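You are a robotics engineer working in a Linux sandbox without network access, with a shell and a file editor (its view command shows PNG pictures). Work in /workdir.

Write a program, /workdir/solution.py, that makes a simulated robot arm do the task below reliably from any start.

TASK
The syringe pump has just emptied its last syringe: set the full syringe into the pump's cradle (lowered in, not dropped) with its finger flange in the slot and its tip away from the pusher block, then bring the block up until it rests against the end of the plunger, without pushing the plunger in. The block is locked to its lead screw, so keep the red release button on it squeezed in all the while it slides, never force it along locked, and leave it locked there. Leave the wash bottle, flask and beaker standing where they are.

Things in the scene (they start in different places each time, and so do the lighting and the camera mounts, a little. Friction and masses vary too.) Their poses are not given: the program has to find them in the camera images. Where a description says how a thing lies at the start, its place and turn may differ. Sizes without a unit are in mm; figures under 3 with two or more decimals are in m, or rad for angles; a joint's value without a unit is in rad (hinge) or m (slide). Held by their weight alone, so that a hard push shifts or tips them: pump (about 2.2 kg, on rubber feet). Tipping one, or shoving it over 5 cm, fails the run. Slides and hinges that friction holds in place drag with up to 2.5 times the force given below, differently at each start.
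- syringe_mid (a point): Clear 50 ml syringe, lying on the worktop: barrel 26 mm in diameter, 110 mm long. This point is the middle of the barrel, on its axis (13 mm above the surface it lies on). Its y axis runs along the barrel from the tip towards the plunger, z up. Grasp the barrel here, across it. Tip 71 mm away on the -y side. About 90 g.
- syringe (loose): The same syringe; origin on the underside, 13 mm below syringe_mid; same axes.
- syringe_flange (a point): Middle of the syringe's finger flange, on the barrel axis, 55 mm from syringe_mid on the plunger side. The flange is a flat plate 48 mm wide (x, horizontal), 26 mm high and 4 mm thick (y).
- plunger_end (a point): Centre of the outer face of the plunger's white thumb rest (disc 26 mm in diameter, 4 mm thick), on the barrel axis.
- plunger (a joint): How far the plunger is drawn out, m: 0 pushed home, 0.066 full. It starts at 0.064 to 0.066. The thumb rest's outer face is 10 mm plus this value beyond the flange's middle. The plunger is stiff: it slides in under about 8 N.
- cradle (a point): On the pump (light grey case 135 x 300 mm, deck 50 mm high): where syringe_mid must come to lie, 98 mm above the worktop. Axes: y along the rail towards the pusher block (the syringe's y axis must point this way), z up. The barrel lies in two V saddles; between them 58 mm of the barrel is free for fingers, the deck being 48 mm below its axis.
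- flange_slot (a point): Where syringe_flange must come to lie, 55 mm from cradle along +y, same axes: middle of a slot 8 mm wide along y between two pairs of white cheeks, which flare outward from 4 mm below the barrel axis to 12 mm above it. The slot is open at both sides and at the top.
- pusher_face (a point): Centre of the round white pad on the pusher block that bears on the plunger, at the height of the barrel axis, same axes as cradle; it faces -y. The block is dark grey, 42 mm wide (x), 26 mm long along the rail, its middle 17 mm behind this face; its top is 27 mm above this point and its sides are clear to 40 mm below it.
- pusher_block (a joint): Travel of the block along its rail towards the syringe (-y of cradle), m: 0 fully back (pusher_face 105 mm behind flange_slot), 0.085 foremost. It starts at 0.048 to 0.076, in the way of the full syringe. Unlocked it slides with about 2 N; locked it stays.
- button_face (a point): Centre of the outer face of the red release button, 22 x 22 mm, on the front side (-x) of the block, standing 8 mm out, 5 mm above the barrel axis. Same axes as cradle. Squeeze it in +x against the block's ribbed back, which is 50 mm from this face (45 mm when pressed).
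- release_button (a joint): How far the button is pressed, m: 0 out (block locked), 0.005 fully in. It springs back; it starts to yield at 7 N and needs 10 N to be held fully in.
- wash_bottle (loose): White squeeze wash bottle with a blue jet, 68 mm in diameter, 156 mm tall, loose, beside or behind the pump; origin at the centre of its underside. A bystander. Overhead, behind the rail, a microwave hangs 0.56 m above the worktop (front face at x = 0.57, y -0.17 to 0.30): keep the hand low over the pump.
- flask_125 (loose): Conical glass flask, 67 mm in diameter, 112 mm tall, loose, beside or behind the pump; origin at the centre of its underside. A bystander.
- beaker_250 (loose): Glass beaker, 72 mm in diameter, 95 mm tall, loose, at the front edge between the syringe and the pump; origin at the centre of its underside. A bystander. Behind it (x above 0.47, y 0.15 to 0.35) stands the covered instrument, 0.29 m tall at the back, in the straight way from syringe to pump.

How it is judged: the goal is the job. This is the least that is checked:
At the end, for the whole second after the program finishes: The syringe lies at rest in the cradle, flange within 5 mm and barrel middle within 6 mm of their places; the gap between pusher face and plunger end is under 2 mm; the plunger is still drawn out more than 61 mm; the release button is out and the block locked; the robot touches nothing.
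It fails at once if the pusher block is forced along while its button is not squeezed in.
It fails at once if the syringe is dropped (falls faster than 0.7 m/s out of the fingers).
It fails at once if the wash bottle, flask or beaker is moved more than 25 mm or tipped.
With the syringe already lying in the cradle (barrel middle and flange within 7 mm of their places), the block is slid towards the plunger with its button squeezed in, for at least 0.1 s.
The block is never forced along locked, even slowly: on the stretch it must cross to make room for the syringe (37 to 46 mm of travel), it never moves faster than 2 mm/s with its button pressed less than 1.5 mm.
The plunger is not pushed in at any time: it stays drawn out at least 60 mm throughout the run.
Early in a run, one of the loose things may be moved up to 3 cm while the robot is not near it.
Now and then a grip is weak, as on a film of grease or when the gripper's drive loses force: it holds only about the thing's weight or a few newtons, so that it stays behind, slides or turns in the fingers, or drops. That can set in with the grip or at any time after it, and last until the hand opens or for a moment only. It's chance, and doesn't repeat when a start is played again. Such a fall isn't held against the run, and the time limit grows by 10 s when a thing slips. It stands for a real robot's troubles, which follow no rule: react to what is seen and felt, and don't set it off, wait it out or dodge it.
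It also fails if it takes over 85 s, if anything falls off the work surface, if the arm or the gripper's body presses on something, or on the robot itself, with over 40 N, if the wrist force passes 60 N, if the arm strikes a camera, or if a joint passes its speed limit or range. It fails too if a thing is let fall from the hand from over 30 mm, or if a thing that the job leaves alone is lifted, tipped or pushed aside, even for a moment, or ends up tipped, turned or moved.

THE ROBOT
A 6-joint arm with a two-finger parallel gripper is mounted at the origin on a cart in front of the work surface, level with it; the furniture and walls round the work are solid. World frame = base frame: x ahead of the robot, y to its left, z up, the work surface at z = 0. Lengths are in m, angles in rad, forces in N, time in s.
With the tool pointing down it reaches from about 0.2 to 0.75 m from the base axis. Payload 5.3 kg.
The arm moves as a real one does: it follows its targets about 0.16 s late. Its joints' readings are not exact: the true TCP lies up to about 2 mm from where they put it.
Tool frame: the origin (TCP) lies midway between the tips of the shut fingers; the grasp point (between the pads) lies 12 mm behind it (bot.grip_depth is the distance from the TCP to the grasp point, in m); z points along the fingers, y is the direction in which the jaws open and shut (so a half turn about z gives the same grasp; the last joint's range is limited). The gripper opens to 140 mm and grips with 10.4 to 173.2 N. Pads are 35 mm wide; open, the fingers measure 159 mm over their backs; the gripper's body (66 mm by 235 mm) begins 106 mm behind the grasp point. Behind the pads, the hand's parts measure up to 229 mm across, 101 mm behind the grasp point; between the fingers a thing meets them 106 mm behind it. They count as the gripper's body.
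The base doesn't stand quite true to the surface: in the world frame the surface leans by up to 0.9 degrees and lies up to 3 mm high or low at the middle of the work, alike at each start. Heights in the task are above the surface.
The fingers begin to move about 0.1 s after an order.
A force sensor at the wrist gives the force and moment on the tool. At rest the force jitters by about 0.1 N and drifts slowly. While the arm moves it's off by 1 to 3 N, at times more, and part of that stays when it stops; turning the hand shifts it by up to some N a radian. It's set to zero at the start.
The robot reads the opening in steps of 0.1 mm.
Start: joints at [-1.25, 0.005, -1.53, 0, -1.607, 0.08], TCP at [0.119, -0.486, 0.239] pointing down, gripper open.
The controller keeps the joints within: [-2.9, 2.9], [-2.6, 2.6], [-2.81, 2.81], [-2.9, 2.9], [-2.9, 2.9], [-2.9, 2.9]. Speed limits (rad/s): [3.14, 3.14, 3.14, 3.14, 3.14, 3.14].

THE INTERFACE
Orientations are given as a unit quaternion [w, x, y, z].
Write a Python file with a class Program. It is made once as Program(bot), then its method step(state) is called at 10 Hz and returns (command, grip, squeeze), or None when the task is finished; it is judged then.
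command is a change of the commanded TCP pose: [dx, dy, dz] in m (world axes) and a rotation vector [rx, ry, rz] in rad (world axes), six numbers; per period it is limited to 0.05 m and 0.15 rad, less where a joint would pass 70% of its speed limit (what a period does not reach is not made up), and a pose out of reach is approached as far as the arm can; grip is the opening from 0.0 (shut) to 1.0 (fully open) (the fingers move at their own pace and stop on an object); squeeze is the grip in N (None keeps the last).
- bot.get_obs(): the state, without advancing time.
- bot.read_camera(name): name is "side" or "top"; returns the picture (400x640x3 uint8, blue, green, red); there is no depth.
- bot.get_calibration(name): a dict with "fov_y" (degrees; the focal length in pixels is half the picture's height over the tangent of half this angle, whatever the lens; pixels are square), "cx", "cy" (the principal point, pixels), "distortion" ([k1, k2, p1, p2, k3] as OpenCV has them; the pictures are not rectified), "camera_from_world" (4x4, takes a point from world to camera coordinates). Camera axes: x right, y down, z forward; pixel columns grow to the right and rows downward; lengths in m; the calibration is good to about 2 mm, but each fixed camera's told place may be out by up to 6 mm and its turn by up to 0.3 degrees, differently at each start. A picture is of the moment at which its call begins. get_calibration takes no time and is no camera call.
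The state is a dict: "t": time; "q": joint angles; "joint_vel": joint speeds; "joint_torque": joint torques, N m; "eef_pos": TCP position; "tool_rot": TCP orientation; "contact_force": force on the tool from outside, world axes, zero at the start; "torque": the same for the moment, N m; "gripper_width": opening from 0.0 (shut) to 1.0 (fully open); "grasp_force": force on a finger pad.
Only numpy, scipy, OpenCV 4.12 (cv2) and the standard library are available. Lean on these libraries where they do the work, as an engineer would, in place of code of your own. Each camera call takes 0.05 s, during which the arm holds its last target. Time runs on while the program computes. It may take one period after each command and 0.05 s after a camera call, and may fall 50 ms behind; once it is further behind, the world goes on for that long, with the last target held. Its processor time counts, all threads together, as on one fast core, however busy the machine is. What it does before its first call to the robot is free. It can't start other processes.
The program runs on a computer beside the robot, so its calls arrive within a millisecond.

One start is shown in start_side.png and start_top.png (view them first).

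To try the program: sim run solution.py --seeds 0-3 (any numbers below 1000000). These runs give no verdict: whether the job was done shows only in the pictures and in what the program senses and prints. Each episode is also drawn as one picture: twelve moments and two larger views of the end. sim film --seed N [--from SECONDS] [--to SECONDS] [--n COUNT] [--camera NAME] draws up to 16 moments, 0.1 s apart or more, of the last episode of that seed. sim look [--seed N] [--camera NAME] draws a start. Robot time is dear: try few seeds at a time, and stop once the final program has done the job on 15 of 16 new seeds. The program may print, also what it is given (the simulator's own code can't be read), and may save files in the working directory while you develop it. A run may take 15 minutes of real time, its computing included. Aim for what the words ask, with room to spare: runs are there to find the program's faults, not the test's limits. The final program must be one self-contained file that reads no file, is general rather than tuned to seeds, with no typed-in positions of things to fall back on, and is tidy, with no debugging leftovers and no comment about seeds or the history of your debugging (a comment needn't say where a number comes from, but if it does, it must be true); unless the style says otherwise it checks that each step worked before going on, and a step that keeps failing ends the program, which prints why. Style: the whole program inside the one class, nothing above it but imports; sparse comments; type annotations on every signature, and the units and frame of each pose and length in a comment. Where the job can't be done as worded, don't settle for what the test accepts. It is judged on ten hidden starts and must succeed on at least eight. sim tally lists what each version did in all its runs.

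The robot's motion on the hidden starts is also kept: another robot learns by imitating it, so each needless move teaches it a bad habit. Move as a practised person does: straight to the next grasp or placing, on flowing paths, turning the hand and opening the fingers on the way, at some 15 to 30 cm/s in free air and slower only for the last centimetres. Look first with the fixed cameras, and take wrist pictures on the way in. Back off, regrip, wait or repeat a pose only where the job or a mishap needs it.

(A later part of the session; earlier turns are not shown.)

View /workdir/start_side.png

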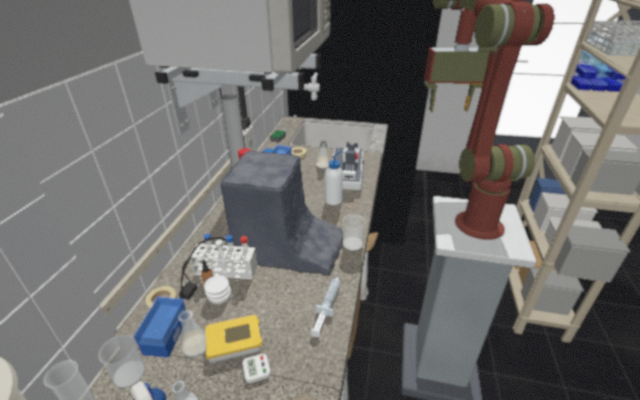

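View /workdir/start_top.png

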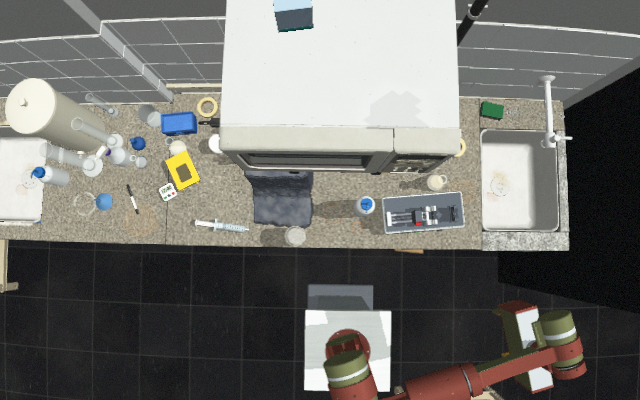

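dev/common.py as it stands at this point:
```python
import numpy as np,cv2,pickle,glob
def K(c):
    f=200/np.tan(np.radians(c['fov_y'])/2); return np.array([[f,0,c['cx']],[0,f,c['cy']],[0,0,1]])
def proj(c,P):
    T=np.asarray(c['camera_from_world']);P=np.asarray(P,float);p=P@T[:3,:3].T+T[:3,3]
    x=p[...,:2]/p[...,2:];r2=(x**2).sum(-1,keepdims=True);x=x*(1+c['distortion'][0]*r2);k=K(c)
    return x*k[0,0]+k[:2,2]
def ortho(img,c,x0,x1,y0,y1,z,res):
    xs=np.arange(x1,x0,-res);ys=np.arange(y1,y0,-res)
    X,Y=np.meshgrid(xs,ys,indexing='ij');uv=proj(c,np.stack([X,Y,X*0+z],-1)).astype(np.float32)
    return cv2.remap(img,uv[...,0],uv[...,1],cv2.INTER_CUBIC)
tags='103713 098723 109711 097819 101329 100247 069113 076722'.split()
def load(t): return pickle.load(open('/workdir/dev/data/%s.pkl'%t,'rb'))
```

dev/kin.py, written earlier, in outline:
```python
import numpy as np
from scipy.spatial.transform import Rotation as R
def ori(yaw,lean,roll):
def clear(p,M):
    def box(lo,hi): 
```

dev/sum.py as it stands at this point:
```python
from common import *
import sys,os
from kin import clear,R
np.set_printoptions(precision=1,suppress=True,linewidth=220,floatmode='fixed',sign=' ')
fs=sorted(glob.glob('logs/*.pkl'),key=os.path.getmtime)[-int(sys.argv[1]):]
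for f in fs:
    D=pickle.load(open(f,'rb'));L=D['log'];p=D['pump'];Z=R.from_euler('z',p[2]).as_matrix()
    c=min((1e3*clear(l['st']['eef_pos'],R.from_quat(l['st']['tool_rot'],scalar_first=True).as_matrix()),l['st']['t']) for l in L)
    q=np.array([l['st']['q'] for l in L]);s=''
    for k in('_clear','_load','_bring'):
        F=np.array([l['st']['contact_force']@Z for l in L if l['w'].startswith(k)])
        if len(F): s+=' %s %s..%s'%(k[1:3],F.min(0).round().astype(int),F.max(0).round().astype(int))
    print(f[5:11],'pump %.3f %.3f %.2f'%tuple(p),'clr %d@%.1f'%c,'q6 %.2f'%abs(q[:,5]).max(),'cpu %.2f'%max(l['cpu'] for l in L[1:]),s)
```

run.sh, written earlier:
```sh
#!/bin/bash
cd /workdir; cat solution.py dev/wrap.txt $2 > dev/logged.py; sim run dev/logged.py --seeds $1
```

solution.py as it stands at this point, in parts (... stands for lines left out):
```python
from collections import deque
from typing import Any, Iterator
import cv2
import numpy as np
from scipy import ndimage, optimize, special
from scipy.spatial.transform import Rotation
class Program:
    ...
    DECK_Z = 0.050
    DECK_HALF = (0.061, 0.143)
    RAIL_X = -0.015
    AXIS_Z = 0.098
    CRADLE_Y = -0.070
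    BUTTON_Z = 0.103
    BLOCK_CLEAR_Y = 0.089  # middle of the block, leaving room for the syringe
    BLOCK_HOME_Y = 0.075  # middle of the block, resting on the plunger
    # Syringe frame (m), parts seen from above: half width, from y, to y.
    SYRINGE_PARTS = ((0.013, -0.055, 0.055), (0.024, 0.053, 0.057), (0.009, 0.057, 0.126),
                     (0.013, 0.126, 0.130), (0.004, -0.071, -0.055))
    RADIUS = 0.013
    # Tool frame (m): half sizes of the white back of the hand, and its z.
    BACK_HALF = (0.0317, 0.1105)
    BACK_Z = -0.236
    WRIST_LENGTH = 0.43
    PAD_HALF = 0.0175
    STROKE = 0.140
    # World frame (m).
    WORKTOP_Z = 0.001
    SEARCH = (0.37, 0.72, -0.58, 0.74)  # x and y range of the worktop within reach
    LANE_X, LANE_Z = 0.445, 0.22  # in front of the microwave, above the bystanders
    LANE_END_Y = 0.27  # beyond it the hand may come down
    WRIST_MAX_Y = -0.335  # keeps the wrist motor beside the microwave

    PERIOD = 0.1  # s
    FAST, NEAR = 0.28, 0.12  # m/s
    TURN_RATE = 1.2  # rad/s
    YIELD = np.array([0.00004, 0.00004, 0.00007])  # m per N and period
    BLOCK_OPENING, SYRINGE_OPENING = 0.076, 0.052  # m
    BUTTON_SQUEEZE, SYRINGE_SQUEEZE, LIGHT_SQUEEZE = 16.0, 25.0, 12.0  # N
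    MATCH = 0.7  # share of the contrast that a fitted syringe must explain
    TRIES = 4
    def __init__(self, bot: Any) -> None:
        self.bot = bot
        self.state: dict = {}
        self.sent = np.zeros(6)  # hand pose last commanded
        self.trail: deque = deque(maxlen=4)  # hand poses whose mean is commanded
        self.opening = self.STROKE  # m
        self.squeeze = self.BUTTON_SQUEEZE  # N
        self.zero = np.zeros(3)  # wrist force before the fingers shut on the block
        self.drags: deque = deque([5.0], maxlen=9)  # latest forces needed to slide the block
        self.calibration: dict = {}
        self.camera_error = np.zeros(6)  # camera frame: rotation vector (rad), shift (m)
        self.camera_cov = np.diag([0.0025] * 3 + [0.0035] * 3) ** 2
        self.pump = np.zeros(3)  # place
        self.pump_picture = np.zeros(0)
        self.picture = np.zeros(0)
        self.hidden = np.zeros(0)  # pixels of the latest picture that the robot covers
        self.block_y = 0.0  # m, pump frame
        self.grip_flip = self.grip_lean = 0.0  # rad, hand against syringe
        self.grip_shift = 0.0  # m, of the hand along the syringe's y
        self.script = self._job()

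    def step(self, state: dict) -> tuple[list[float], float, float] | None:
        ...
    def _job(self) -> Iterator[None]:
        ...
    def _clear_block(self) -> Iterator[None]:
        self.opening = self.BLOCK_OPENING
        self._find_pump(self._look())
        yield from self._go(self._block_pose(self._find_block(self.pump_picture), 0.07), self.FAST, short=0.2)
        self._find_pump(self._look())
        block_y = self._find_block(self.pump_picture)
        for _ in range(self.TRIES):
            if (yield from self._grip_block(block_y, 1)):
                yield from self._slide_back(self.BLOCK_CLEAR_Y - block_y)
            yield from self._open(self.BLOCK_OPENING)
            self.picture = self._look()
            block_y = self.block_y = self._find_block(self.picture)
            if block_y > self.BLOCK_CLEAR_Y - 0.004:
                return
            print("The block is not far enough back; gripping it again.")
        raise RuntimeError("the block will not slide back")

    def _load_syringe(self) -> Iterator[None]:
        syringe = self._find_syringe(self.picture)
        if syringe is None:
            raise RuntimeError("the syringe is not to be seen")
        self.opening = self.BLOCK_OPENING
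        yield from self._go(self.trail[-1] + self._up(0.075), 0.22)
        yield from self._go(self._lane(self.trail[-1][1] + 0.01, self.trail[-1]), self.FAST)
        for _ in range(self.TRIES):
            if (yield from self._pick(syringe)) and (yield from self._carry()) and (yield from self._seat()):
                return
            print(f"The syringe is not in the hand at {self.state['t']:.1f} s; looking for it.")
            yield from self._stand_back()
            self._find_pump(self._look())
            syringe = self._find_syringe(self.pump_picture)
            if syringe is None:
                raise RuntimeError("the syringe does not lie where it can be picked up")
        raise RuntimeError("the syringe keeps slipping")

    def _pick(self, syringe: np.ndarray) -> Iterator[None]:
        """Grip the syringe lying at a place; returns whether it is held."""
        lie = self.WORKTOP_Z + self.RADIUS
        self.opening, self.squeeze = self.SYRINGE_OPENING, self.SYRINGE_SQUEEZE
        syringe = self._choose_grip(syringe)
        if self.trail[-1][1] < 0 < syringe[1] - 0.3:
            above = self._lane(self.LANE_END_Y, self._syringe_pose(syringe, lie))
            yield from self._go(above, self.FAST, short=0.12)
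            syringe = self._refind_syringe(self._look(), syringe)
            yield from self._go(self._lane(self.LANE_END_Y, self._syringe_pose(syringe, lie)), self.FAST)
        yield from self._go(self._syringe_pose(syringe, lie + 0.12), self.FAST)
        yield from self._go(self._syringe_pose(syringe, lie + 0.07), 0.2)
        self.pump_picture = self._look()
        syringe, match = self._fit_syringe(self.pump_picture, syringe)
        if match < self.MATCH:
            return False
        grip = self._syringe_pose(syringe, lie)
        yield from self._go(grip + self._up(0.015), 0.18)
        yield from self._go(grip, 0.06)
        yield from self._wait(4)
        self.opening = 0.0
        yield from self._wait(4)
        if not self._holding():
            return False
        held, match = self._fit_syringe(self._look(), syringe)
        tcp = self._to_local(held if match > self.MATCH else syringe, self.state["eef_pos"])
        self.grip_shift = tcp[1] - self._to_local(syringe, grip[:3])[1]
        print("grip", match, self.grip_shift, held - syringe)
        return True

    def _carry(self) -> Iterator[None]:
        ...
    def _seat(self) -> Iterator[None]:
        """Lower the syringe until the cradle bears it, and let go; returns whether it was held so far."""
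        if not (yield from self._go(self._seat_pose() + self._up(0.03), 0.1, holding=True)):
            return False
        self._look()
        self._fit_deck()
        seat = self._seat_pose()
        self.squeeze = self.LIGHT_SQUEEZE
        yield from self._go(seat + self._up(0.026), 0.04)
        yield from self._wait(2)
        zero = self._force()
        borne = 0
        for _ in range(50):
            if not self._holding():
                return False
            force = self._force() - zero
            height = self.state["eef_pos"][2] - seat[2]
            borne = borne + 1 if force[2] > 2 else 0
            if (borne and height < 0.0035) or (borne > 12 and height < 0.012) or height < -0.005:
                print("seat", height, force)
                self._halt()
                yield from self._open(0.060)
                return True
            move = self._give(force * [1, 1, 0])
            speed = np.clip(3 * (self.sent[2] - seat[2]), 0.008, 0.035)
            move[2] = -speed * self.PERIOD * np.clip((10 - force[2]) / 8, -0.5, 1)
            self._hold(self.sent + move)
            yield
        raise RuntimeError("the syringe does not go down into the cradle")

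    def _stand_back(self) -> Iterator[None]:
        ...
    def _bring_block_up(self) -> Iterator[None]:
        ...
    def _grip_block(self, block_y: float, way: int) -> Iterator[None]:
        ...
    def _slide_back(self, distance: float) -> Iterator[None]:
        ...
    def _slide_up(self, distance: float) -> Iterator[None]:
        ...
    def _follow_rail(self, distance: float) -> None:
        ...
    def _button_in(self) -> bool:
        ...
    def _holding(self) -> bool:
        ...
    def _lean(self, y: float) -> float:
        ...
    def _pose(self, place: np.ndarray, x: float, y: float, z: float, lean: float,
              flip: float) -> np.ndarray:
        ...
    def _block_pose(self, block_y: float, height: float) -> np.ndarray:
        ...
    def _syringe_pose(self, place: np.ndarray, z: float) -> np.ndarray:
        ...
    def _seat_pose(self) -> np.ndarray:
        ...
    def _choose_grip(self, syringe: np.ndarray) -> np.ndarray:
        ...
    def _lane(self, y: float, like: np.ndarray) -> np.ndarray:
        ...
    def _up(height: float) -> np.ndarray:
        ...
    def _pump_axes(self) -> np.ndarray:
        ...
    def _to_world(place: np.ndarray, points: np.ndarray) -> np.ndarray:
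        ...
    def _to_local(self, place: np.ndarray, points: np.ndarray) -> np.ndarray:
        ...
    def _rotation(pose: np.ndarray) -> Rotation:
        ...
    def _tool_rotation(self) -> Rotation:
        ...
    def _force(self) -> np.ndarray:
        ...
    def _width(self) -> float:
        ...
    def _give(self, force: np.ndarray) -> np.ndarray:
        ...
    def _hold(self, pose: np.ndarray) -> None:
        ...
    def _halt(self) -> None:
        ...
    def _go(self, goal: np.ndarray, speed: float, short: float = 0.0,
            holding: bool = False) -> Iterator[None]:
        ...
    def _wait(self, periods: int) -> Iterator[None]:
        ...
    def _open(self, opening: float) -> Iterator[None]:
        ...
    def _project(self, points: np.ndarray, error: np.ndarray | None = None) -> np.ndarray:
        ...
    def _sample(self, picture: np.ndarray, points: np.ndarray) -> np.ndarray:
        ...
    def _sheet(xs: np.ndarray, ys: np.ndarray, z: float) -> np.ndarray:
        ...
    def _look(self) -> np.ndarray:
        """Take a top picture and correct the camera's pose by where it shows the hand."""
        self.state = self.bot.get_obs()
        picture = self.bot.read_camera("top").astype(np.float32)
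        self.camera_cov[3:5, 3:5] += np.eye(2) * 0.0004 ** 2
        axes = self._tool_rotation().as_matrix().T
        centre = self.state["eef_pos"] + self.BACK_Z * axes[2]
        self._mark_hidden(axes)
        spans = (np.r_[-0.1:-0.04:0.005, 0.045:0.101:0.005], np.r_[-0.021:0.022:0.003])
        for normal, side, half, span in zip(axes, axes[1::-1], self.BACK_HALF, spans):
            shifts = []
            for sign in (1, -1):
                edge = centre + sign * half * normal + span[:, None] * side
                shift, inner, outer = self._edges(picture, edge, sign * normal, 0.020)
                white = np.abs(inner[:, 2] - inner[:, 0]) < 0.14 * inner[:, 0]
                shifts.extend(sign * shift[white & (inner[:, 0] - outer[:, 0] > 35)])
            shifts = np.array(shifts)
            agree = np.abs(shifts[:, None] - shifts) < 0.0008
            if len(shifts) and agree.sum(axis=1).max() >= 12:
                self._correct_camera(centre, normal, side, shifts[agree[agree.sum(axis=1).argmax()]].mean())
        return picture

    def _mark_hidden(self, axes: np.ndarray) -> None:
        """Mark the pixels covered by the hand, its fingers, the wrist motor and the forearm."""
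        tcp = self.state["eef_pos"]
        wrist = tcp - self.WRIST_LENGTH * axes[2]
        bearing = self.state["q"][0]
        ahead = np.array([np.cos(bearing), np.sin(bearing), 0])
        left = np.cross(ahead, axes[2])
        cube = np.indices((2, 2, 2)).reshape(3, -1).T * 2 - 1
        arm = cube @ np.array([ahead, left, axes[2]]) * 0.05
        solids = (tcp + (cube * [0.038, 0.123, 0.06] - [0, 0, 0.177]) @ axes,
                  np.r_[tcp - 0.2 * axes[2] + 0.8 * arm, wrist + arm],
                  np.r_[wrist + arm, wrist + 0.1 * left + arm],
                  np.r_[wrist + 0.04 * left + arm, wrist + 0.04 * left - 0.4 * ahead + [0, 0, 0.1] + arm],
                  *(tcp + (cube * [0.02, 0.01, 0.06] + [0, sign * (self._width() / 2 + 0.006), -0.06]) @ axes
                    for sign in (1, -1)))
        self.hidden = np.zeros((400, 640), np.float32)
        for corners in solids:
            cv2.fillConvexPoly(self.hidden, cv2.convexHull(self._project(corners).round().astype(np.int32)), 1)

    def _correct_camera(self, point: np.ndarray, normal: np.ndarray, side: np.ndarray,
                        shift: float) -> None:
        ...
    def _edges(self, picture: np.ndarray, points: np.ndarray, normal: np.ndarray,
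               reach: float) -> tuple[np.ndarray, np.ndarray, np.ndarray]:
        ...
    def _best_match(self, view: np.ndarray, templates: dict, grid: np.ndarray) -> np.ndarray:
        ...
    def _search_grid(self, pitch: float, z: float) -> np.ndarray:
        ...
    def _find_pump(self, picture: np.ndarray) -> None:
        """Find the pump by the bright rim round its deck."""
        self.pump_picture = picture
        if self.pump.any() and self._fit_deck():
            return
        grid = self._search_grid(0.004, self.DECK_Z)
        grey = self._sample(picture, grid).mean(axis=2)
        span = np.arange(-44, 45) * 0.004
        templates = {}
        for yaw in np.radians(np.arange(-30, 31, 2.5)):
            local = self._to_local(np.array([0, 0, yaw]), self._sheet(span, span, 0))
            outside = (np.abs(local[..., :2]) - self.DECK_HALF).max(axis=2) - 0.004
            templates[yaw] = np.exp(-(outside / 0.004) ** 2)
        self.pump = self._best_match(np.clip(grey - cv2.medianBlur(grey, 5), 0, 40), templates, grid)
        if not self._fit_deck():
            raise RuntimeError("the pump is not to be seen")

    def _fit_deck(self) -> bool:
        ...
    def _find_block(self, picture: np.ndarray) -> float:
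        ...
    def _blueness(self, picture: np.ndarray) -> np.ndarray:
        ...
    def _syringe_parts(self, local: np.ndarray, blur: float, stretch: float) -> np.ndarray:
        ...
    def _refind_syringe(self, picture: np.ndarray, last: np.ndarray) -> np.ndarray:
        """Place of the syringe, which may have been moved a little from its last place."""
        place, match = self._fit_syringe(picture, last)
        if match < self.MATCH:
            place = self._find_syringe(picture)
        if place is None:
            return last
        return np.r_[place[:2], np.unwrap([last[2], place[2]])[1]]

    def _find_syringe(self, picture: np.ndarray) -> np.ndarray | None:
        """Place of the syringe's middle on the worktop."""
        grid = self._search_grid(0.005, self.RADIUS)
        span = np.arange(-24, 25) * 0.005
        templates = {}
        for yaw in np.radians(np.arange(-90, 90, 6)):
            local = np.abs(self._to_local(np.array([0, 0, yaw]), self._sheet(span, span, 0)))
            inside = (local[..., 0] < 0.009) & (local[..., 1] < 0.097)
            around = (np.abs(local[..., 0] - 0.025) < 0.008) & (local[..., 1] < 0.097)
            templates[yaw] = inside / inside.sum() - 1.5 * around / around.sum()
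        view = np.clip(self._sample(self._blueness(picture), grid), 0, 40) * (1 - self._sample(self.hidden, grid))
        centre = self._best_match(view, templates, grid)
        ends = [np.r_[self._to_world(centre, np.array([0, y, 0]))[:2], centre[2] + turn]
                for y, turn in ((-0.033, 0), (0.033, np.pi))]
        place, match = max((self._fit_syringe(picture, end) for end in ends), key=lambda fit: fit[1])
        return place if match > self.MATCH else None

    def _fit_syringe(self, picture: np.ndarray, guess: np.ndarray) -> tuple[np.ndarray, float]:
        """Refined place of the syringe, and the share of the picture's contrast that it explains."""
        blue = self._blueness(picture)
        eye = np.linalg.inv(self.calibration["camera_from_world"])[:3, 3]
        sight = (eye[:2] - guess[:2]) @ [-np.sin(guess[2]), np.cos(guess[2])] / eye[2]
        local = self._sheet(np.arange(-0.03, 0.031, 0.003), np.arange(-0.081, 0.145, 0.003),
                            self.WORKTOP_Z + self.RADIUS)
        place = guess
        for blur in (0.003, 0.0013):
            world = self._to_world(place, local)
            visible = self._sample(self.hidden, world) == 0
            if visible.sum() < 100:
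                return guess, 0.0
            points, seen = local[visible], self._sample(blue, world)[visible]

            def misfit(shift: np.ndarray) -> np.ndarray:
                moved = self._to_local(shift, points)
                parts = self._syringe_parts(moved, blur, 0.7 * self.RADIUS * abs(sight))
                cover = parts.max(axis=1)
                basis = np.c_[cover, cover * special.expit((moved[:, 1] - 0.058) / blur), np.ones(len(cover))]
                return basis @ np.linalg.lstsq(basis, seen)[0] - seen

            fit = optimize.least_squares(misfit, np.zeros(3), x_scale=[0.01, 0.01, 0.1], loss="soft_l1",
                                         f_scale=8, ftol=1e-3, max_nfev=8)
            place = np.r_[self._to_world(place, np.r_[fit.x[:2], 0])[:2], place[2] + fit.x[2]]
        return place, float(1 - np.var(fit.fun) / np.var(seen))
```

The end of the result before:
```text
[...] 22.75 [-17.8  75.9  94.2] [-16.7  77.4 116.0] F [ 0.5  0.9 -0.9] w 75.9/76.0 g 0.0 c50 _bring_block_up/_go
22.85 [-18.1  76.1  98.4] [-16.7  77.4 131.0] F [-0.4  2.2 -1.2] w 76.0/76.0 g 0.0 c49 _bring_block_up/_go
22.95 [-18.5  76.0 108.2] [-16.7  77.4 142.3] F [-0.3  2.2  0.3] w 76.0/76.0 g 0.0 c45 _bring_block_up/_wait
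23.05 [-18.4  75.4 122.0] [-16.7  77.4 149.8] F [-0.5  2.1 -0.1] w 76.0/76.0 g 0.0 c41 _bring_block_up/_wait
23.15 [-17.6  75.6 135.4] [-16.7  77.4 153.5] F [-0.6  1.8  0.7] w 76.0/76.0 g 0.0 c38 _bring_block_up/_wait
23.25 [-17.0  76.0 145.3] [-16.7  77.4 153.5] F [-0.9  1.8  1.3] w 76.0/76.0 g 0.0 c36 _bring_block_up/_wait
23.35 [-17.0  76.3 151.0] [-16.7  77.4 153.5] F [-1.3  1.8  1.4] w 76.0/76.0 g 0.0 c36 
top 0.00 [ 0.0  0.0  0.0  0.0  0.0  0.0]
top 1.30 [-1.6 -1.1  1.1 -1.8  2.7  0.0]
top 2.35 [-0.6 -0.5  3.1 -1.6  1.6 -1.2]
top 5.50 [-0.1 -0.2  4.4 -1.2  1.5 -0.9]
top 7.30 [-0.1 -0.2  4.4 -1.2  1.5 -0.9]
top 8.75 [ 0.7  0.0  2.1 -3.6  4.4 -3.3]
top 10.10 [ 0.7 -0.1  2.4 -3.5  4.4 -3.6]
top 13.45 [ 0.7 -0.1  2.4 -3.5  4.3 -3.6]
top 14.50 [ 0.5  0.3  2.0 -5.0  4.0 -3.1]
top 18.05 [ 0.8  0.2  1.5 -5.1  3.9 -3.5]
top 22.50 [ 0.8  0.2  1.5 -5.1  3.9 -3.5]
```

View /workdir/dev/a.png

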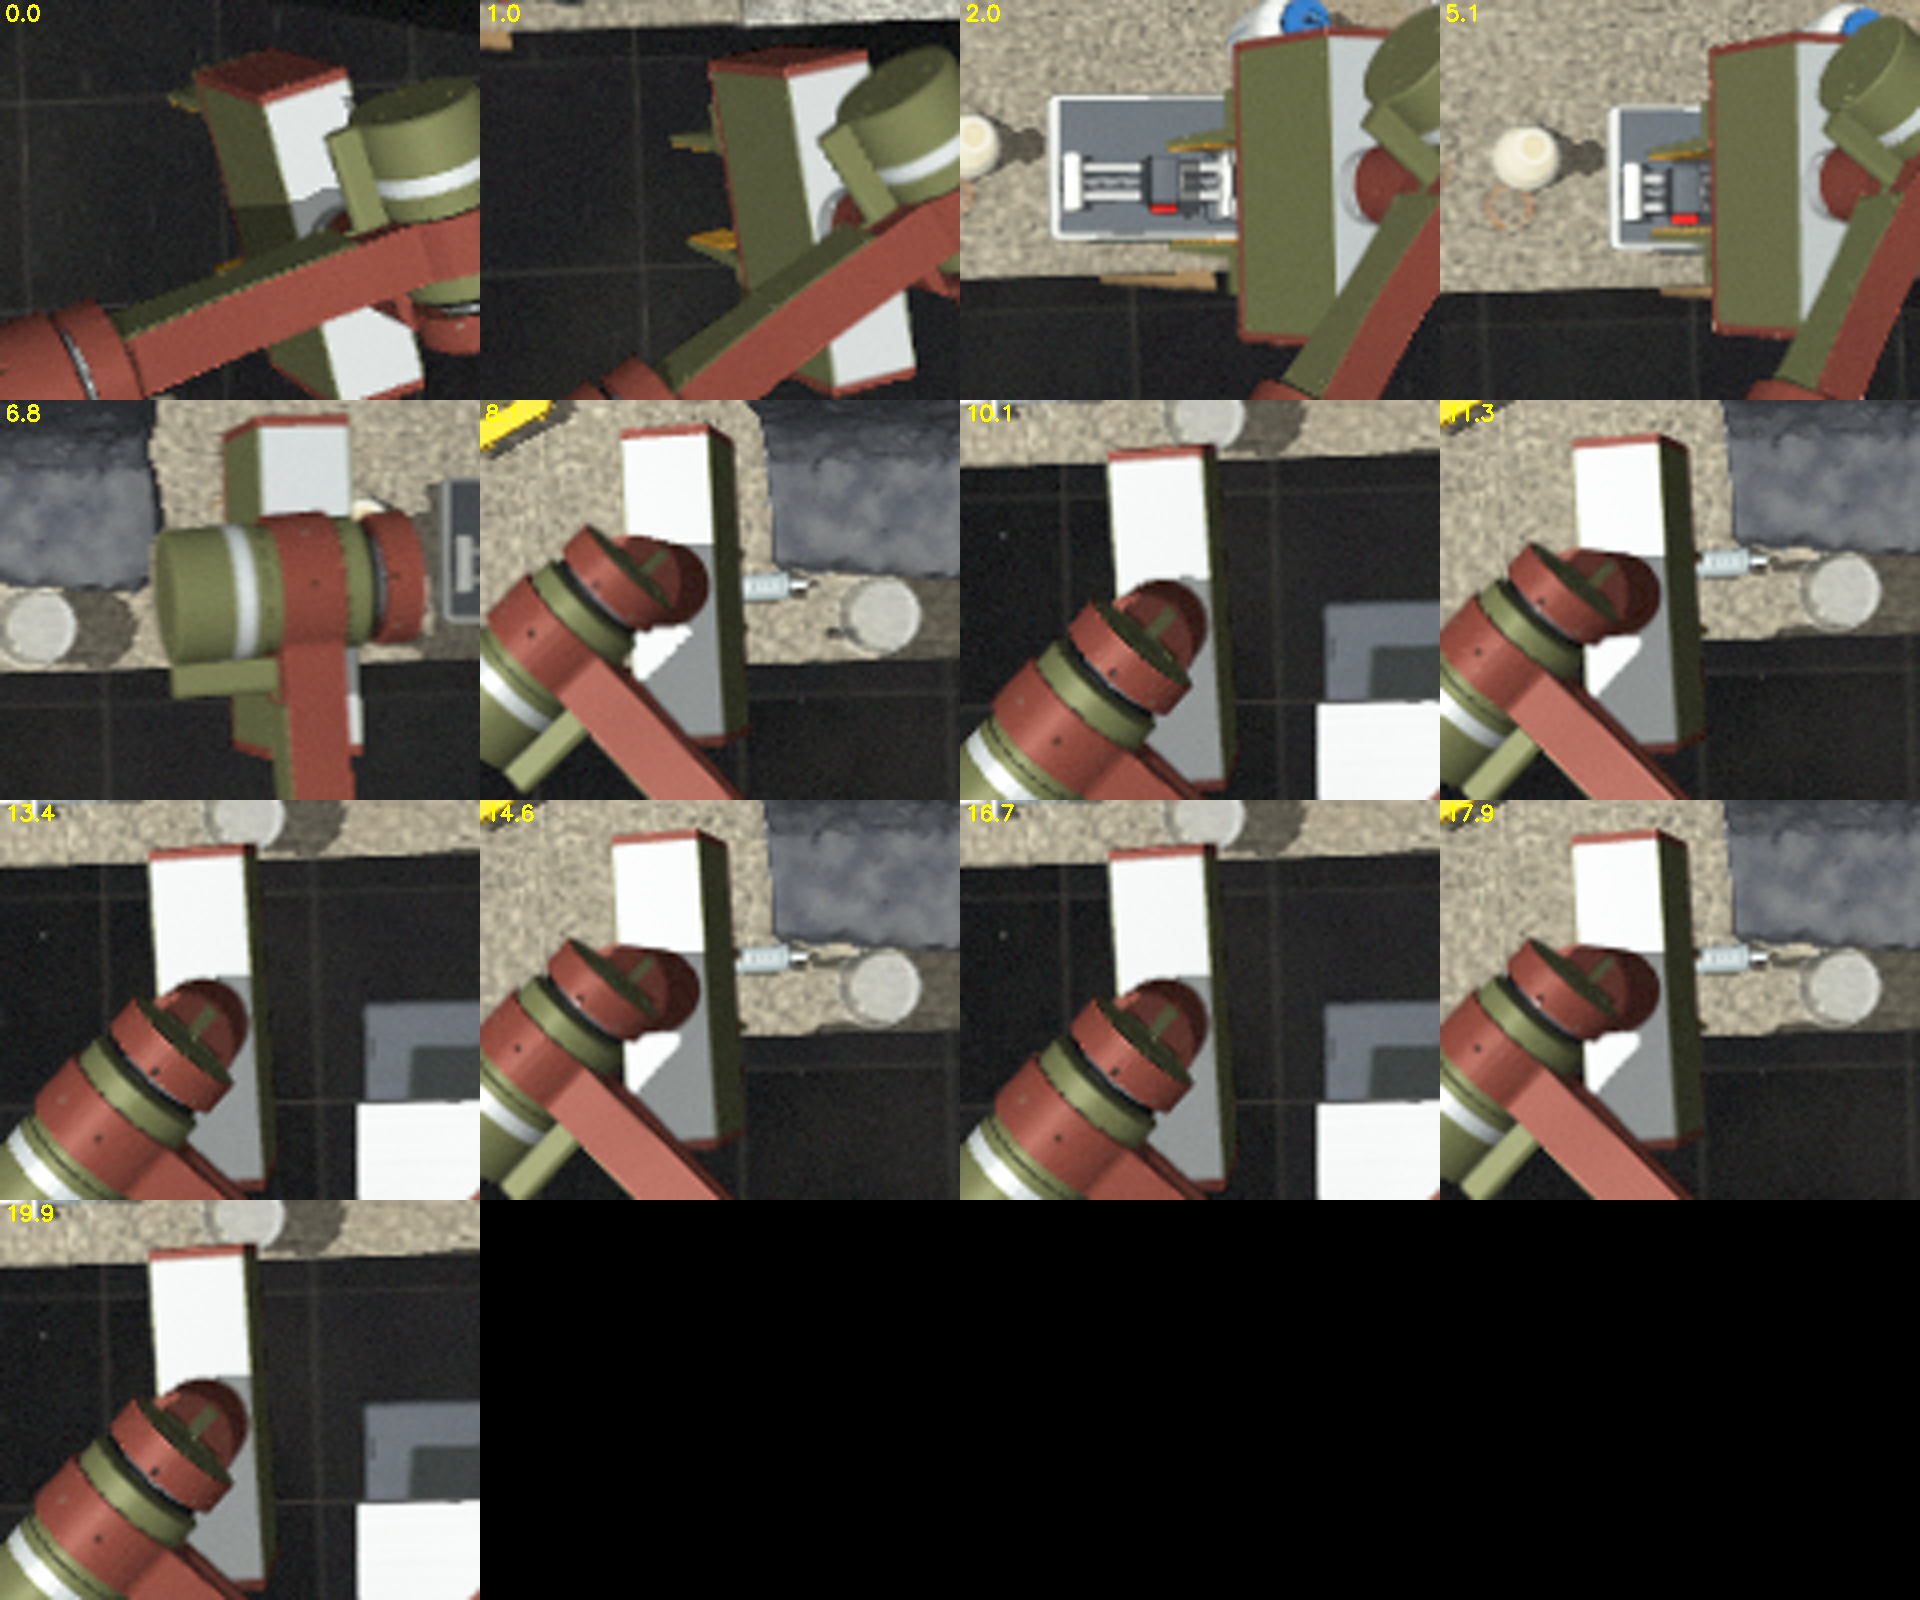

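```bash
cd /workdir/dev; cat > batch.py <<'E'
from common import *
import sys,os;sys.path.insert(0,'..')
from solution import Program
from kin import fk,R
from scipy.optimize import least_squares
np.set_printoptions(precision=1,suppress=True,linewidth=220,floatmode='fixed',sign=' ')
class Bot:
    grip_depth=.0115
    def get_obs(s):return s.st
    def read_camera(s,n):return s.im
sets=[]
log,pics,cal=pickle.load(open('ex1.pkl','rb'));sets.append(('ex1',cal['top'],[(a,b) for a,b,c in pics]))
for f in sorted(glob.glob('logs/*.pkl')):
    D=pickle.load(open(f,'rb'));sets.append((f,D['cal']['top'],[(st,im) for n,st,im,e in D['pics'] if n=='top']))
rows=[]
for k,(name,c,pp) in enumerate(sets):
    b=Bot();p=Program(b);p.calibration=c
    def rec(point,normal,side,shift):
        tiny=1e-5;pixel=p._project(point);bm=p._project(point+tiny*np.array([normal,side]))-pixel
        J=lambda d:np.linalg.solve(bm.T,np.transpose(d))[0]
        slope=J([p._project(point,e)-pixel for e in tiny*np.eye(6)]);W=J(p._project(point+tiny*np.eye(3))-pixel)
        st=b.st;M=R.from_quat(st['tool_rot'],scalar_first=True).as_matrix()
        def c_(q):a,F=fk(q);return a-.236*F[:,2]
        v=(c_(st['q']+st['joint_vel']*1e-3)-c_(st['q']))*1e3
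        rows.append((k,st['t'],st['eef_pos'],normal,shift,slope,np.r_[W@M,W@v]))
    p._correct_camera=rec
    for b.st,b.im in pp:p._look()
n=len(sets);A=np.zeros((len(rows),6*n+4));y=np.array([r[4] for r in rows])
for i,r in enumerate(rows):A[i,6*r[0]:6*r[0]+6]=r[5];A[i,-4:]=r[6]
pr=np.r_[np.tile([.002]*3+[.003]*3,n),.003,.003,.01,.05]
f=least_squares(lambda x:np.r_[(A@x-y)/.0005,x/pr],np.zeros(A.shape[1]),loss='soft_l1',f_scale=2);x=f.x
sd=np.sqrt(np.diag(np.linalg.inv(f.jac.T@f.jac)))
print('tool offset mm, time ms',x[-4:]*1e3,'+-',sd[-4:]*1e3);res=y-A@x;print('mad',np.median(abs(res))*1e3)
for k in range(n):
    print(sets[k][0],x[6*k:6*k+6]*1e3,np.array([res[i]*1e3 for i,r in enumerate(rows) if r[0]==k]))
if len(sys.argv)>1:
  for i,r in enumerate(rows):print(r[0],'%.1f'%r[1],r[2]*1e3,r[3],'%.1f res %.1f v %.2f'%(r[4]*1e3,res[i]*1e3,r[6][3]))
E
python3 batch.py v
```

```text
tool offset mm, time ms [ -0.1  -0.0 -11.6  -0.8] +- [ 0.2  0.1  0.8  0.8]
mad 0.24847138941642402
ex1 [-1.6  1.2  3.3 -1.6 -0.7  6.4] [ 0.3 -0.2  0.3  0.3  0.1 -0.1  0.1 -0.7  0.2 -0.5 -0.5  0.8  0.8  0.4  0.1  0.1 -0.4  0.4 -0.3  0.1 -0.7 -0.1 -0.3  0.1  0.2]
logs/097819.pkl [-1.5  3.0 -1.6  1.4 -2.0  0.2] [ 0.3  1.0  0.2 -0.3 -0.6 -0.3 -0.0  0.3  0.2 -0.3  0.2 -0.2  0.8  0.5 -0.0]
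logs/098723.pkl [-1.1 -1.9 -0.8 -5.0  2.9  3.3] [-0.2 -0.1  0.2 -0.4  0.1 -0.6 -0.3  0.2 -0.0 -0.2  0.1 -0.2 -0.0 -0.2]
logs/109711.pkl [ 0.7  0.1  0.8 -1.7 -4.0 -1.3] [-0.2 -0.5  0.2  0.6  0.4 -0.3  0.1  0.2  0.5  0.1  0.1  0.0 -0.2 -0.5 -0.0  0.5 -0.3 -0.4 -0.0  0.4 -0.2 -0.3 -0.0  0.4 -0.2 -0.3]
0 0.0 [ 119.2 -485.3  238.0] [ 0.2 -1.0 -0.0] 0.6 res 0.3 v -0.00
0 0.0 [ 119.2 -485.3  238.0] [-1.0 -0.2 -0.0] 4.1 res -0.2 v -0.00
0 2.7 [ 420.6 -480.7   13.6] [ 0.0 -1.0  0.0] 2.2 res 0.3 v -0.00
0 2.7 [ 420.6 -480.7   13.6] [-1.0 -0.0 -0.0] 3.3 res 0.3 v 0.00
0 8.0 [ 580.3 -480.7   13.8] [-1.0  0.0 -0.0] 2.4 res 0.1 v 0.00
0 13.3 [ 469.8 -220.7  220.4] [-0.0 -1.0  0.0] 0.8 res -0.1 v -0.00
0 13.3 [ 469.8 -220.7  220.4] [-1.0  0.0  0.0] 1.6 res 0.1 v 0.00
0 14.5 [ 470.1 -220.6  161.2] [ 0.2 -1.0  0.0] -0.1 res -0.7 v -0.00
0 14.5 [ 470.1 -220.6  161.2] [-1.0 -0.2 -0.0] 2.1 res 0.2 v -0.00
0 15.8 [ 470.2 -330.3  160.5] [ 0.2 -1.0  0.0] 0.5 res -0.5 v 0.00
0 15.8 [ 470.2 -330.3  160.5] [-1.0 -0.2 -0.0] 1.8 res -0.5 v 0.00
0 19.5 [ 420.3   89.6   13.2] [ 0.0 -1.0  0.0] 0.4 res 0.8 v -0.00
0 19.5 [ 420.3   89.6   13.2] [-1.0 -0.0 -0.0] 1.8 res 0.8 v 0.00
0 25.9 [ 420.0  550.4   13.7] [-0.0 -1.0 -0.0] -1.5 res 0.4 v 0.00
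0 25.9 [ 420.0  550.4   13.7] [-1.0  0.0 -0.0] -0.4 res 0.1 v 0.00
0 31.4 [ 560.5  439.8   13.6] [ 0.0 -1.0 -0.0] -0.9 res 0.1 v 0.00
0 31.4 [ 560.5  439.8   13.6] [-1.0 -0.0 -0.0] -1.0 res -0.4 v 0.00
0 36.2 [ 490.3  449.5  100.7] [-0.0 -1.0  0.0] -1.1 res 0.4 v -0.00
0 36.2 [ 490.3  449.5  100.7] [-1.0  0.0  0.0] -0.9 res -0.3 v 0.00
0 38.1 [ 489.9  449.9  100.6] [ 0.9 -0.4 -0.0] -0.1 res 0.1 v -0.00
0 38.1 [ 489.9  449.9  100.6] [-0.4 -0.9 -0.0] -2.1 res -0.7 v -0.00
0 39.9 [ 490.1  450.1   61.6] [ 0.8  0.6  0.0] 0.9 res -0.1 v -0.00
0 39.9 [ 490.1  450.1   61.6] [ 0.6 -0.8 -0.0] -1.0 res -0.3 v 0.00
0 41.6 [ 489.9  449.9  198.5] [ 0.0  1.0 -0.0] 1.5 res 0.1 v 0.00
0 41.6 [ 489.9  449.9  198.5] [ 1.0 -0.0 -0.0] 0.9 res 0.2 v -0.00
1 0.0 [ 119.2 -485.3  238.0] [ 0.2 -1.0 -0.0] 11.3 res 0.3 v -0.00
1 0.0 [ 119.2 -485.3  238.0] [-1.0 -0.2 -0.0] 6.5 res 1.0 v -0.00
1 0.9 [ 263.4 -406.7  211.7] [ 0.2 -1.0 -0.1] 12.0 res 0.2 v -0.08
1 0.9 [ 263.4 -406.7  211.7] [-1.0 -0.2 -0.0] 3.4 res -0.3 v -0.27
1 2.0 [ 488.8 -284.6  159.9] [ 0.1 -1.0 -0.2] 12.6 res -0.6 v -0.08
1 7.2 [ 443.9   79.9  224.7] [ 1.0 -0.3 -0.0] 1.8 res -0.3 v -0.11
1 7.2 [ 443.9   79.9  224.7] [-0.3 -1.0 -0.1] 6.6 res -0.0 v -0.28
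1 8.4 [ 481.8  385.0  145.4] [ 0.9  0.4 -0.0] -1.3 res 0.3 v 0.11
1 8.4 [ 481.8  385.0  145.4] [ 0.4 -0.9 -0.0] 3.1 res 0.2 v -0.10
1 9.8 [ 494.5  413.4    5.9] [ 0.9  0.4  0.0] -2.4 res -0.3 v -0.00
1 9.8 [ 494.5  413.4    5.9] [ 0.4 -0.9 -0.0] 3.2 res 0.2 v 0.00
1 13.3 [ 446.3 -282.1  222.9] [-0.0  1.0 -0.0] -9.1 res -0.2 v -0.28
1 13.3 [ 446.3 -282.1  222.9] [ 1.0  0.0  0.0] 1.3 res 0.8 v 0.00
1 14.2 [ 508.8 -394.7  155.6] [-0.1  1.0  0.0] -9.8 res 0.5 v 0.00
1 14.2 [ 508.8 -394.7  155.6] [ 1.0  0.1 -0.0] 0.0 res -0.0 v 0.07
2 0.0 [ 119.2 -485.3  238.0] [ 0.2 -1.0 -0.0] -5.0 res -0.2 v -0.00
2 0.0 [ 119.2 -485.3  238.0] [-1.0 -0.2 -0.0] 4.2 res -0.1 v -0.00
2 1.3 [ 316.6 -343.9  203.9] [ 0.2 -1.0 -0.2] -3.2 res 0.2 v -0.07
2 1.3 [ 316.6 -343.9  203.9] [-1.0 -0.2  0.0] 2.6 res -0.4 v -0.26
2 2.4 [ 523.9 -199.6  159.8] [ 0.2 -0.9 -0.4] -1.9 res 0.1 v -0.07
2 7.3 [ 445.2   85.3  226.1] [ 0.9 -0.4 -0.1] -6.3 res -0.6 v -0.15
2 7.3 [ 445.2   85.3  226.1] [-0.4 -0.9 -0.2] -2.5 res -0.3 v -0.31
2 8.8 [ 493.2  444.1  143.6] [ 0.9  0.4  0.1] -0.8 res 0.2 v 0.10
2 8.8 [ 493.2  444.1  143.6] [ 0.4 -0.9 -0.0] -10.4 res -0.0 v -0.12
2 10.1 [ 504.5  475.7    7.3] [ 0.9  0.4  0.1] -1.1 res -0.2 v 0.00
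2 10.1 [ 504.5  475.7    7.3] [ 0.4 -0.9 -0.0] -10.8 res 0.1 v 0.00
2 13.4 [ 445.9 -188.2  223.6] [-0.1  1.0  0.1] 5.0 res -0.2 v -0.29
2 13.4 [ 445.9 -188.2  223.6] [ 1.0  0.1  0.0] -3.4 res -0.0 v -0.01
2 14.5 [ 553.7 -300.8  155.8] [ 1.0  0.2  0.0] -1.9 res -0.2 v 0.08
3 0.0 [ 119.2 -485.3  238.0] [ 0.2 -1.0 -0.0] 4.0 res -0.2 v 0.00
3 0.0 [ 119.2 -485.3  238.0] [-1.0 -0.2 -0.0] -0.6 res -0.5 v 0.00
3 1.0 [ 250.4 -384.7  215.1] [ 0.1 -1.0 -0.1] 5.7 res 0.2 v -0.11
3 1.0 [ 250.4 -384.7  215.1] [-1.0 -0.1 -0.0] -0.9 res 0.6 v -0.24
3 2.0 [ 449.3 -220.4  160.3] [-0.0 -0.9 -0.4] 8.0 res 0.4 v -0.10
3 2.0 [ 449.3 -220.4  160.3] [-1.0  0.0 -0.0] -5.1 res -0.3 v -0.11
3 5.1 [ 463.9 -163.6   92.9] [-0.0 -0.9 -0.4] 6.9 res 0.1 v 0.00
3 5.1 [ 463.9 -163.6   92.9] [-1.0  0.0  0.0] -4.9 res 0.2 v -0.00
3 6.8 [ 445.6   73.6  224.8] [ 0.0 -1.0 -0.2] 2.1 res 0.5 v -0.35
3 6.8 [ 445.6   73.6  224.8] [-1.0 -0.0 -0.0] -4.9 res 0.1 v -0.00
3 8.1 [ 445.8  376.6  145.0] [ 0.0 -1.0 -0.0] -3.8 res 0.1 v -0.12
3 8.1 [ 445.8  376.6  145.0] [-1.0 -0.0  0.0] -5.6 res 0.0 v -0.01
3 10.1 [ 283.3  242.4  222.4] [ 0.0 -1.0 -0.0] -3.4 res -0.2 v 0.02
3 10.1 [ 283.3  242.4  222.4] [-1.0 -0.0 -0.0] -4.2 res -0.5 v 0.02
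3 11.3 [ 423.8  380.0  134.2] [ 0.0 -1.0  0.0] -4.2 res -0.0 v -0.09
3 11.3 [ 423.8  380.0  134.2] [-1.0 -0.0  0.0] -4.8 res 0.5 v -0.14
3 13.4 [ 283.1  242.9  222.3] [ 0.0 -1.0 -0.0] -3.4 res -0.3 v 0.02
3 13.4 [ 283.1  242.9  222.3] [-1.0 -0.0  0.0] -4.1 res -0.4 v 0.02
3 14.6 [ 423.3  380.8  134.1] [ 0.0 -1.0  0.0] -4.2 res -0.0 v -0.09
3 14.6 [ 423.3  380.8  134.1] [-1.0 -0.0  0.0] -4.9 res 0.4 v -0.14
3 16.7 [ 283.2  242.8  222.4] [ 0.0 -1.0 -0.0] -3.4 res -0.2 v 0.02
3 16.7 [ 283.2  242.8  222.4] [-1.0 -0.0 -0.0] -3.9 res -0.3 v 0.02
3 17.9 [ 423.4  380.8  134.1] [ 0.0 -1.0  0.0] -4.2 res -0.0 v -0.09
3 17.9 [ 423.4  380.8  134.1] [-1.0 -0.0  0.0] -4.9 res 0.4 v -0.14
3 19.9 [ 283.3  242.8  222.4] [ 0.0 -1.0 -0.0] -3.4 res -0.2 v 0.02
3 19.9 [ 283.3  242.8  222.4] [-1.0 -0.0 -0.0] -4.0 res -0.3 v 0.03
```

```bash
cd /workdir; cat > dev/edit2.py <<'E'
s=open('solution.py').read()
def rep(a,b):
    global s
    assert a in s,a
    s=s.replace(a,b)
rep("BACK_Z = -0.236","BACK_Z = -0.2475")
rep("        self.hidden = np.zeros(0)  # pixels of the latest picture that the robot covers\n","")
rep("        self._mark_hidden(axes)\n","")
rep('''.mean())
        return picture
''','''.mean())
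        return np.dstack([picture, self._covered(axes)])
''')
rep('''"""Take a top picture and correct the camera's pose by where it shows the hand."""''','''"""Take a top picture and correct the camera's pose by where it shows the hand.
        A fourth channel marks what the robot covers."""''')
rep('''    def _mark_hidden(self, axes: np.ndarray) -> None:
        """Mark the''','''    def _covered(self, axes: np.ndarray) -> np.ndarray:
        """Mask of the''')
rep("[0.038, 0.123, 0.06] - [0, 0, 0.177]","[0.037, 0.122, 0.066] - [0, 0, 0.183]")
rep("self.hidden = np.zeros((400","mask = np.zeros((400")
rep("cv2.fillConvexPoly(self.hidden, cv2.convexHull(self._project(corners).round().astype(np.int32)), 1)\n","cv2.fillConvexPoly(mask, cv2.convexHull(self._project(corners).round().astype(np.int32)), 1)\n        return mask\n")
rep("self._sample(picture, grid).mean(axis=2)","self._sample(picture, grid)[..., :3].mean(axis=2)")
rep("self._sample(self.hidden, grid))","self._sample(picture, grid)[..., 3])")
rep("self._sample(self.hidden, world) == 0","self._sample(picture, world)[..., 3] == 0")
rep("            syringe = self._refind_syringe(self._look(), syringe)\n","            syringe = self._refind_syringe(self._look(), syringe)\n")
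rep('''        syringe, match = self._fit_syringe(self.pump_picture, syringe)
        if match < self.MATCH:
            return False
''','''        if self._has_moved(syringe, self.syringe_picture, self.pump_picture):
            return False
        syringe = self._fit_syringe(self.syringe_picture, syringe)[0]
''')
rep('''        held, match = self._fit_syringe(self._look(), syringe)
        tcp = self._to_local(held if match > self.MATCH else syringe, self.state["eef_pos"])
        self.grip_shift = tcp[1] - self._to_local(syringe, grip[:3])[1]
        print("grip", match, self.grip_shift, held - syringe)
''','''        self._look()
        tcp = self._to_local(self._fit_syringe(self.syringe_picture, syringe)[0], self.state["eef_pos"])
        self.grip_shift = tcp[1] - self._to_local(syringe, grip[:3])[1]
        print("grip", self.grip_shift)
''')
rep('''        if match < self.MATCH:
            place = self._find_syringe(picture)
        if place is None:
            return last
''','''        if match < self.MATCH:
            place = self._find_syringe(picture)
        if place is None:
            return last
        self.syringe_picture = picture
''')
rep('''    def _find_syringe(self''','''    def _has_moved(self, syringe: np.ndarray, before: np.ndarray, now: np.ndarray) -> bool:
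        """Whether what is in sight of the syringe at its place differs between two pictures."""
        local = self._sheet(np.arange(-0.024, 0.025, 0.003), np.arange(-0.09, 0.15, 0.003), self.RADIUS)
        world = self._to_world(syringe, local)
        visible = self._sample(now, world)[..., 3] == 0
        if self._syringe_parts(local[visible], 0.001, 0).sum() < 40:
            return False
        seen = [self._sample(self._blueness(picture), world)[visible] for picture in (before, now)]
        print("corr", np.corrcoef(seen)[0, 1], visible.sum())
        return np.corrcoef(seen)[0, 1] < 0.7

    def _find_syringe(self''')
rep("self.picture = self._look()\n            block_y = self.block_y = self._find_block(self.picture)","self.syringe_picture = self._look()\n            block_y = self.block_y = self._find_block(self.syringe_picture)")
rep("self._find_syringe(self.picture)","self._find_syringe(self.syringe_picture)")
rep("self.picture = np.zeros(0)","self.syringe_picture = np.zeros(0)")
rep('''            self._find_pump(self._look())
            syringe = self._find_syringe(self.pump_picture)
''','''            self.syringe_picture = self._look()
            self._find_pump(self.syringe_picture)
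            syringe = self._find_syringe(self.syringe_picture)
''')
rep("        self.squeeze = self.LIGHT_SQUEEZE\n        yield from self._go(seat","        yield from self._go(seat")
rep('''            move = self._give(force * [1, 1, 0])
            speed = np.clip(3 * (self.sent[2] - seat[2]), 0.008, 0.035)
''','''            if borne > 5:
                self.squeeze = self.LIGHT_SQUEEZE  # lets a syringe that has turned lie down flat
            move = self._give(force * [2, 2, 0])
            speed = 0.008 if borne else np.clip(3 * (self.sent[2] - seat[2]), 0.008, 0.035)
''')
rep("WRIST_MAX_Y = -0.335","WRIST_MAX_Y = -0.340")
open('solution.py','w').write(s)
E
python3 dev/edit2.py; dev/run.sh 0-5; cd dev; python3 sum.py 6; python3 batch.py
```

```text
seed 0: ran (25.06 s, 0.11 s of it while the program computed)
  peaks (forces smoothed over 0.04 s; joint_speed as a share of its limit): {'wrist_N': 10.03, 'joint_speed': 0.27}
  printed:
    tag 103713
    corr 0.9976600240205881 352
    grip -9.871349691855062e-05
    seat 0.006188820608918719 [ 0.37414301  0.6977242  10.819925  ]
    home True 0.07300000000000001
    Done at 23.8 s.
seed 1: ran (24.1 s, 0.05 s of it while the program computed)
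  peaks (forces smoothed over 0.04 s; joint_speed as a share of its limit): {'wrist_N': 9.04, 'joint_speed': 0.37}
  printed:
    tag 098723
    corr 0.9977886868279578 702
    grip 2.3444309807509902e-05
    seat 0.0019730119852209016 [0.35413407 2.26805355 3.74262602]
    home True 0.07500000000000001
    Done at 22.8 s.
seed 2: ran (24.22 s, 0.07 s of it while the program computed)
  peaks (forces smoothed over 0.04 s; joint_speed as a share of its limit): {'wrist_N': 12.71, 'joint_speed': 0.28}
  printed:
    tag 109711
    corr 0.9980277979510752 409
    grip 0.0003098723684949265
    seat 0.0034842383503380786 [-2.53367149  0.72211994 13.70169963]
    home True 0.07400000000000001
    Done at 22.9 s.
seed 3: ran (23.81 s, 0.06 s of it while the program computed)
  peaks (forces smoothed over 0.04 s; joint_speed as a share of its limit): {'wrist_N': 9.68, 'joint_speed': 0.33}
  printed:
    tag 097819
    corr 0.9958143648773831 560
    grip -0.0006847951047042819
    seat 0.0018850121677686515 [ 2.34953007 -0.01597734  2.3227409 ]
    home True 0.07500000000000001
    Done at 22.5 s.
seed 4: ran (8.96 s, 0.06 s of it while the program computed)
  peaks (forces smoothed over 0.04 s; joint_speed as a share of its limit): {'wrist_N': 43.19, 'joint_speed': 0.23}
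  printed:
    tag 101329
    Stopped at 8.9 s: the hand ran into something
seed 5: ran (23.9 s, 0.05 s of it while the program computed)
  peaks (forces smoothed over 0.04 s; joint_speed as a share of its limit): {'wrist_N': 10.11, 'joint_speed': 0.31}
  printed:
    tag 100247
    corr 0.9979661957022778 343
    grip -5.7413498717626604e-05
    seat 0.003432946269577089 [-3.20412712  1.56507708  5.06905747]
    home True 0.07450000000000001
    Done at 22.6 s.
seed 0 drawn, picture: /workdir/pics/film_19_0.png
seed 1 drawn, picture: /workdir/pics/film_19_1.png
seed 2 drawn, picture: /workdir/pics/film_19_2.png
seed 3 drawn, picture: /workdir/pics/film_19_3.png
seed 4 drawn, picture: /workdir/pics/film_19_4.png
seed 5 drawn, picture: /workdir/pics/film_19_5.png
6 run
097819 pump 0.527 -0.331 0.12 clr 25@6.2 q6 2.29 cpu 0.12  cl [-8 -3 -6]..[ 7  2  3] lo [-2 -3 -4]..[ 1  2  4] br [-9 -3 -5]..[ 6  5  4]
098723 pump 0.566 -0.239 0.23 clr 16@17.6 q6 2.31 cpu 0.11  cl [-2 -4 -2]..[ 8  2  1] lo [-4 -2 -4]..[ 3  5  4] br [-9  0 -4]..[ 6  8  7]
103713 pump 0.503 -0.274 -0.06 clr 25@13.9 q6 1.94 cpu 0.12  cl [-9 -3 -9]..[ 5  1  6] lo [-2 -2 -4]..[ 2  3  9] br [-8 -2 -6]..[ 6  6  4]
109711 pump 0.480 -0.270 -0.04 clr 25@13.0 q6 2.32 cpu 0.13  cl [ -7  -4 -11]..[ 3  2  5] lo [-3 -5 -3]..[  2   7  13] br [-8 -3 -7]..[ 5  5  5]
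101329 pump 0.490 -0.293 0.05 clr 26@6.3 q6 0.97 cpu 0.12  cl [-4 -5 -3]..[ 8  2  3] lo [-2 -2 -2]..[ 3  3  1]
100247 pump 0.482 -0.257 0.20 clr 24@13.6 q6 2.36 cpu 0.12  cl [-7 -5 -8]..[ 5  1  5] lo [-2 -4 -4]..[ 2  1  7] br [ -6  -3 -10]..[ 3  5  4]
tool offset mm, time ms [ 0.2 -0.3 -1.0  0.5] +- [ 0.1  0.1  0.6  0.6]
mad 0.2694082262450874
ex1 [-2.0  0.5  1.8 -1.2 -0.9  7.6] [ 0.0 -0.1  0.3  0.2 -0.1 -0.2 -0.3 -0.6  0.4 -0.3 -0.6  0.5  1.2 -0.1  0.2  0.2 -0.2  0.2 -0.0  0.5 -1.2 -0.1 -0.1 -0.4  0.2]
logs/097819.pkl [-0.9  3.8 -2.3  0.1 -1.0  0.7] [ 0.1  0.3 -0.2  0.3 -0.3 -0.4 -0.4  0.2  0.1 -0.6  0.3 -0.2  1.0  0.3]
logs/098723.pkl [-0.7 -2.3 -1.5 -5.0  3.6  4.2] [-0.1 -0.5  0.2 -1.0  0.4  2.4 -1.1 -0.6  0.4  0.1 -0.2 -0.0 -0.1 -1.1  0.7]
logs/100247.pkl [-1.4  0.1  2.2 -0.3  0.2  7.3] [ 0.0 -0.6  0.0 -1.3 -0.0  1.3  0.5  1.5 -0.6  0.3  0.1  0.1  0.1  0.2 -0.0  0.4  1.8 -0.8 -0.5 -0.8]
logs/101329.pkl [-0.4 -1.1  4.8 -1.4  3.6  3.5] [-0.3 -0.2 -0.2  0.2  0.4  0.0  0.0]
logs/103713.pkl [ 0.4  0.6  2.4 -1.5 -2.6  1.6] [ 0.1  0.2  0.7 -0.2  0.0  1.0 -0.1 -0.3  0.7  0.2 -0.4  0.5 -0.1 -0.2 -0.9  0.1 -0.1 -0.4]
logs/109711.pkl [ 1.1 -1.1 -0.2 -0.5 -2.6 -0.2] [-0.1 -0.1  0.2  0.3  0.5  1.3  0.2  0.9  0.7 -0.0 -0.3 -0.2  0.0 -1.7 -1.1 -0.8 -0.0 -0.5]
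```

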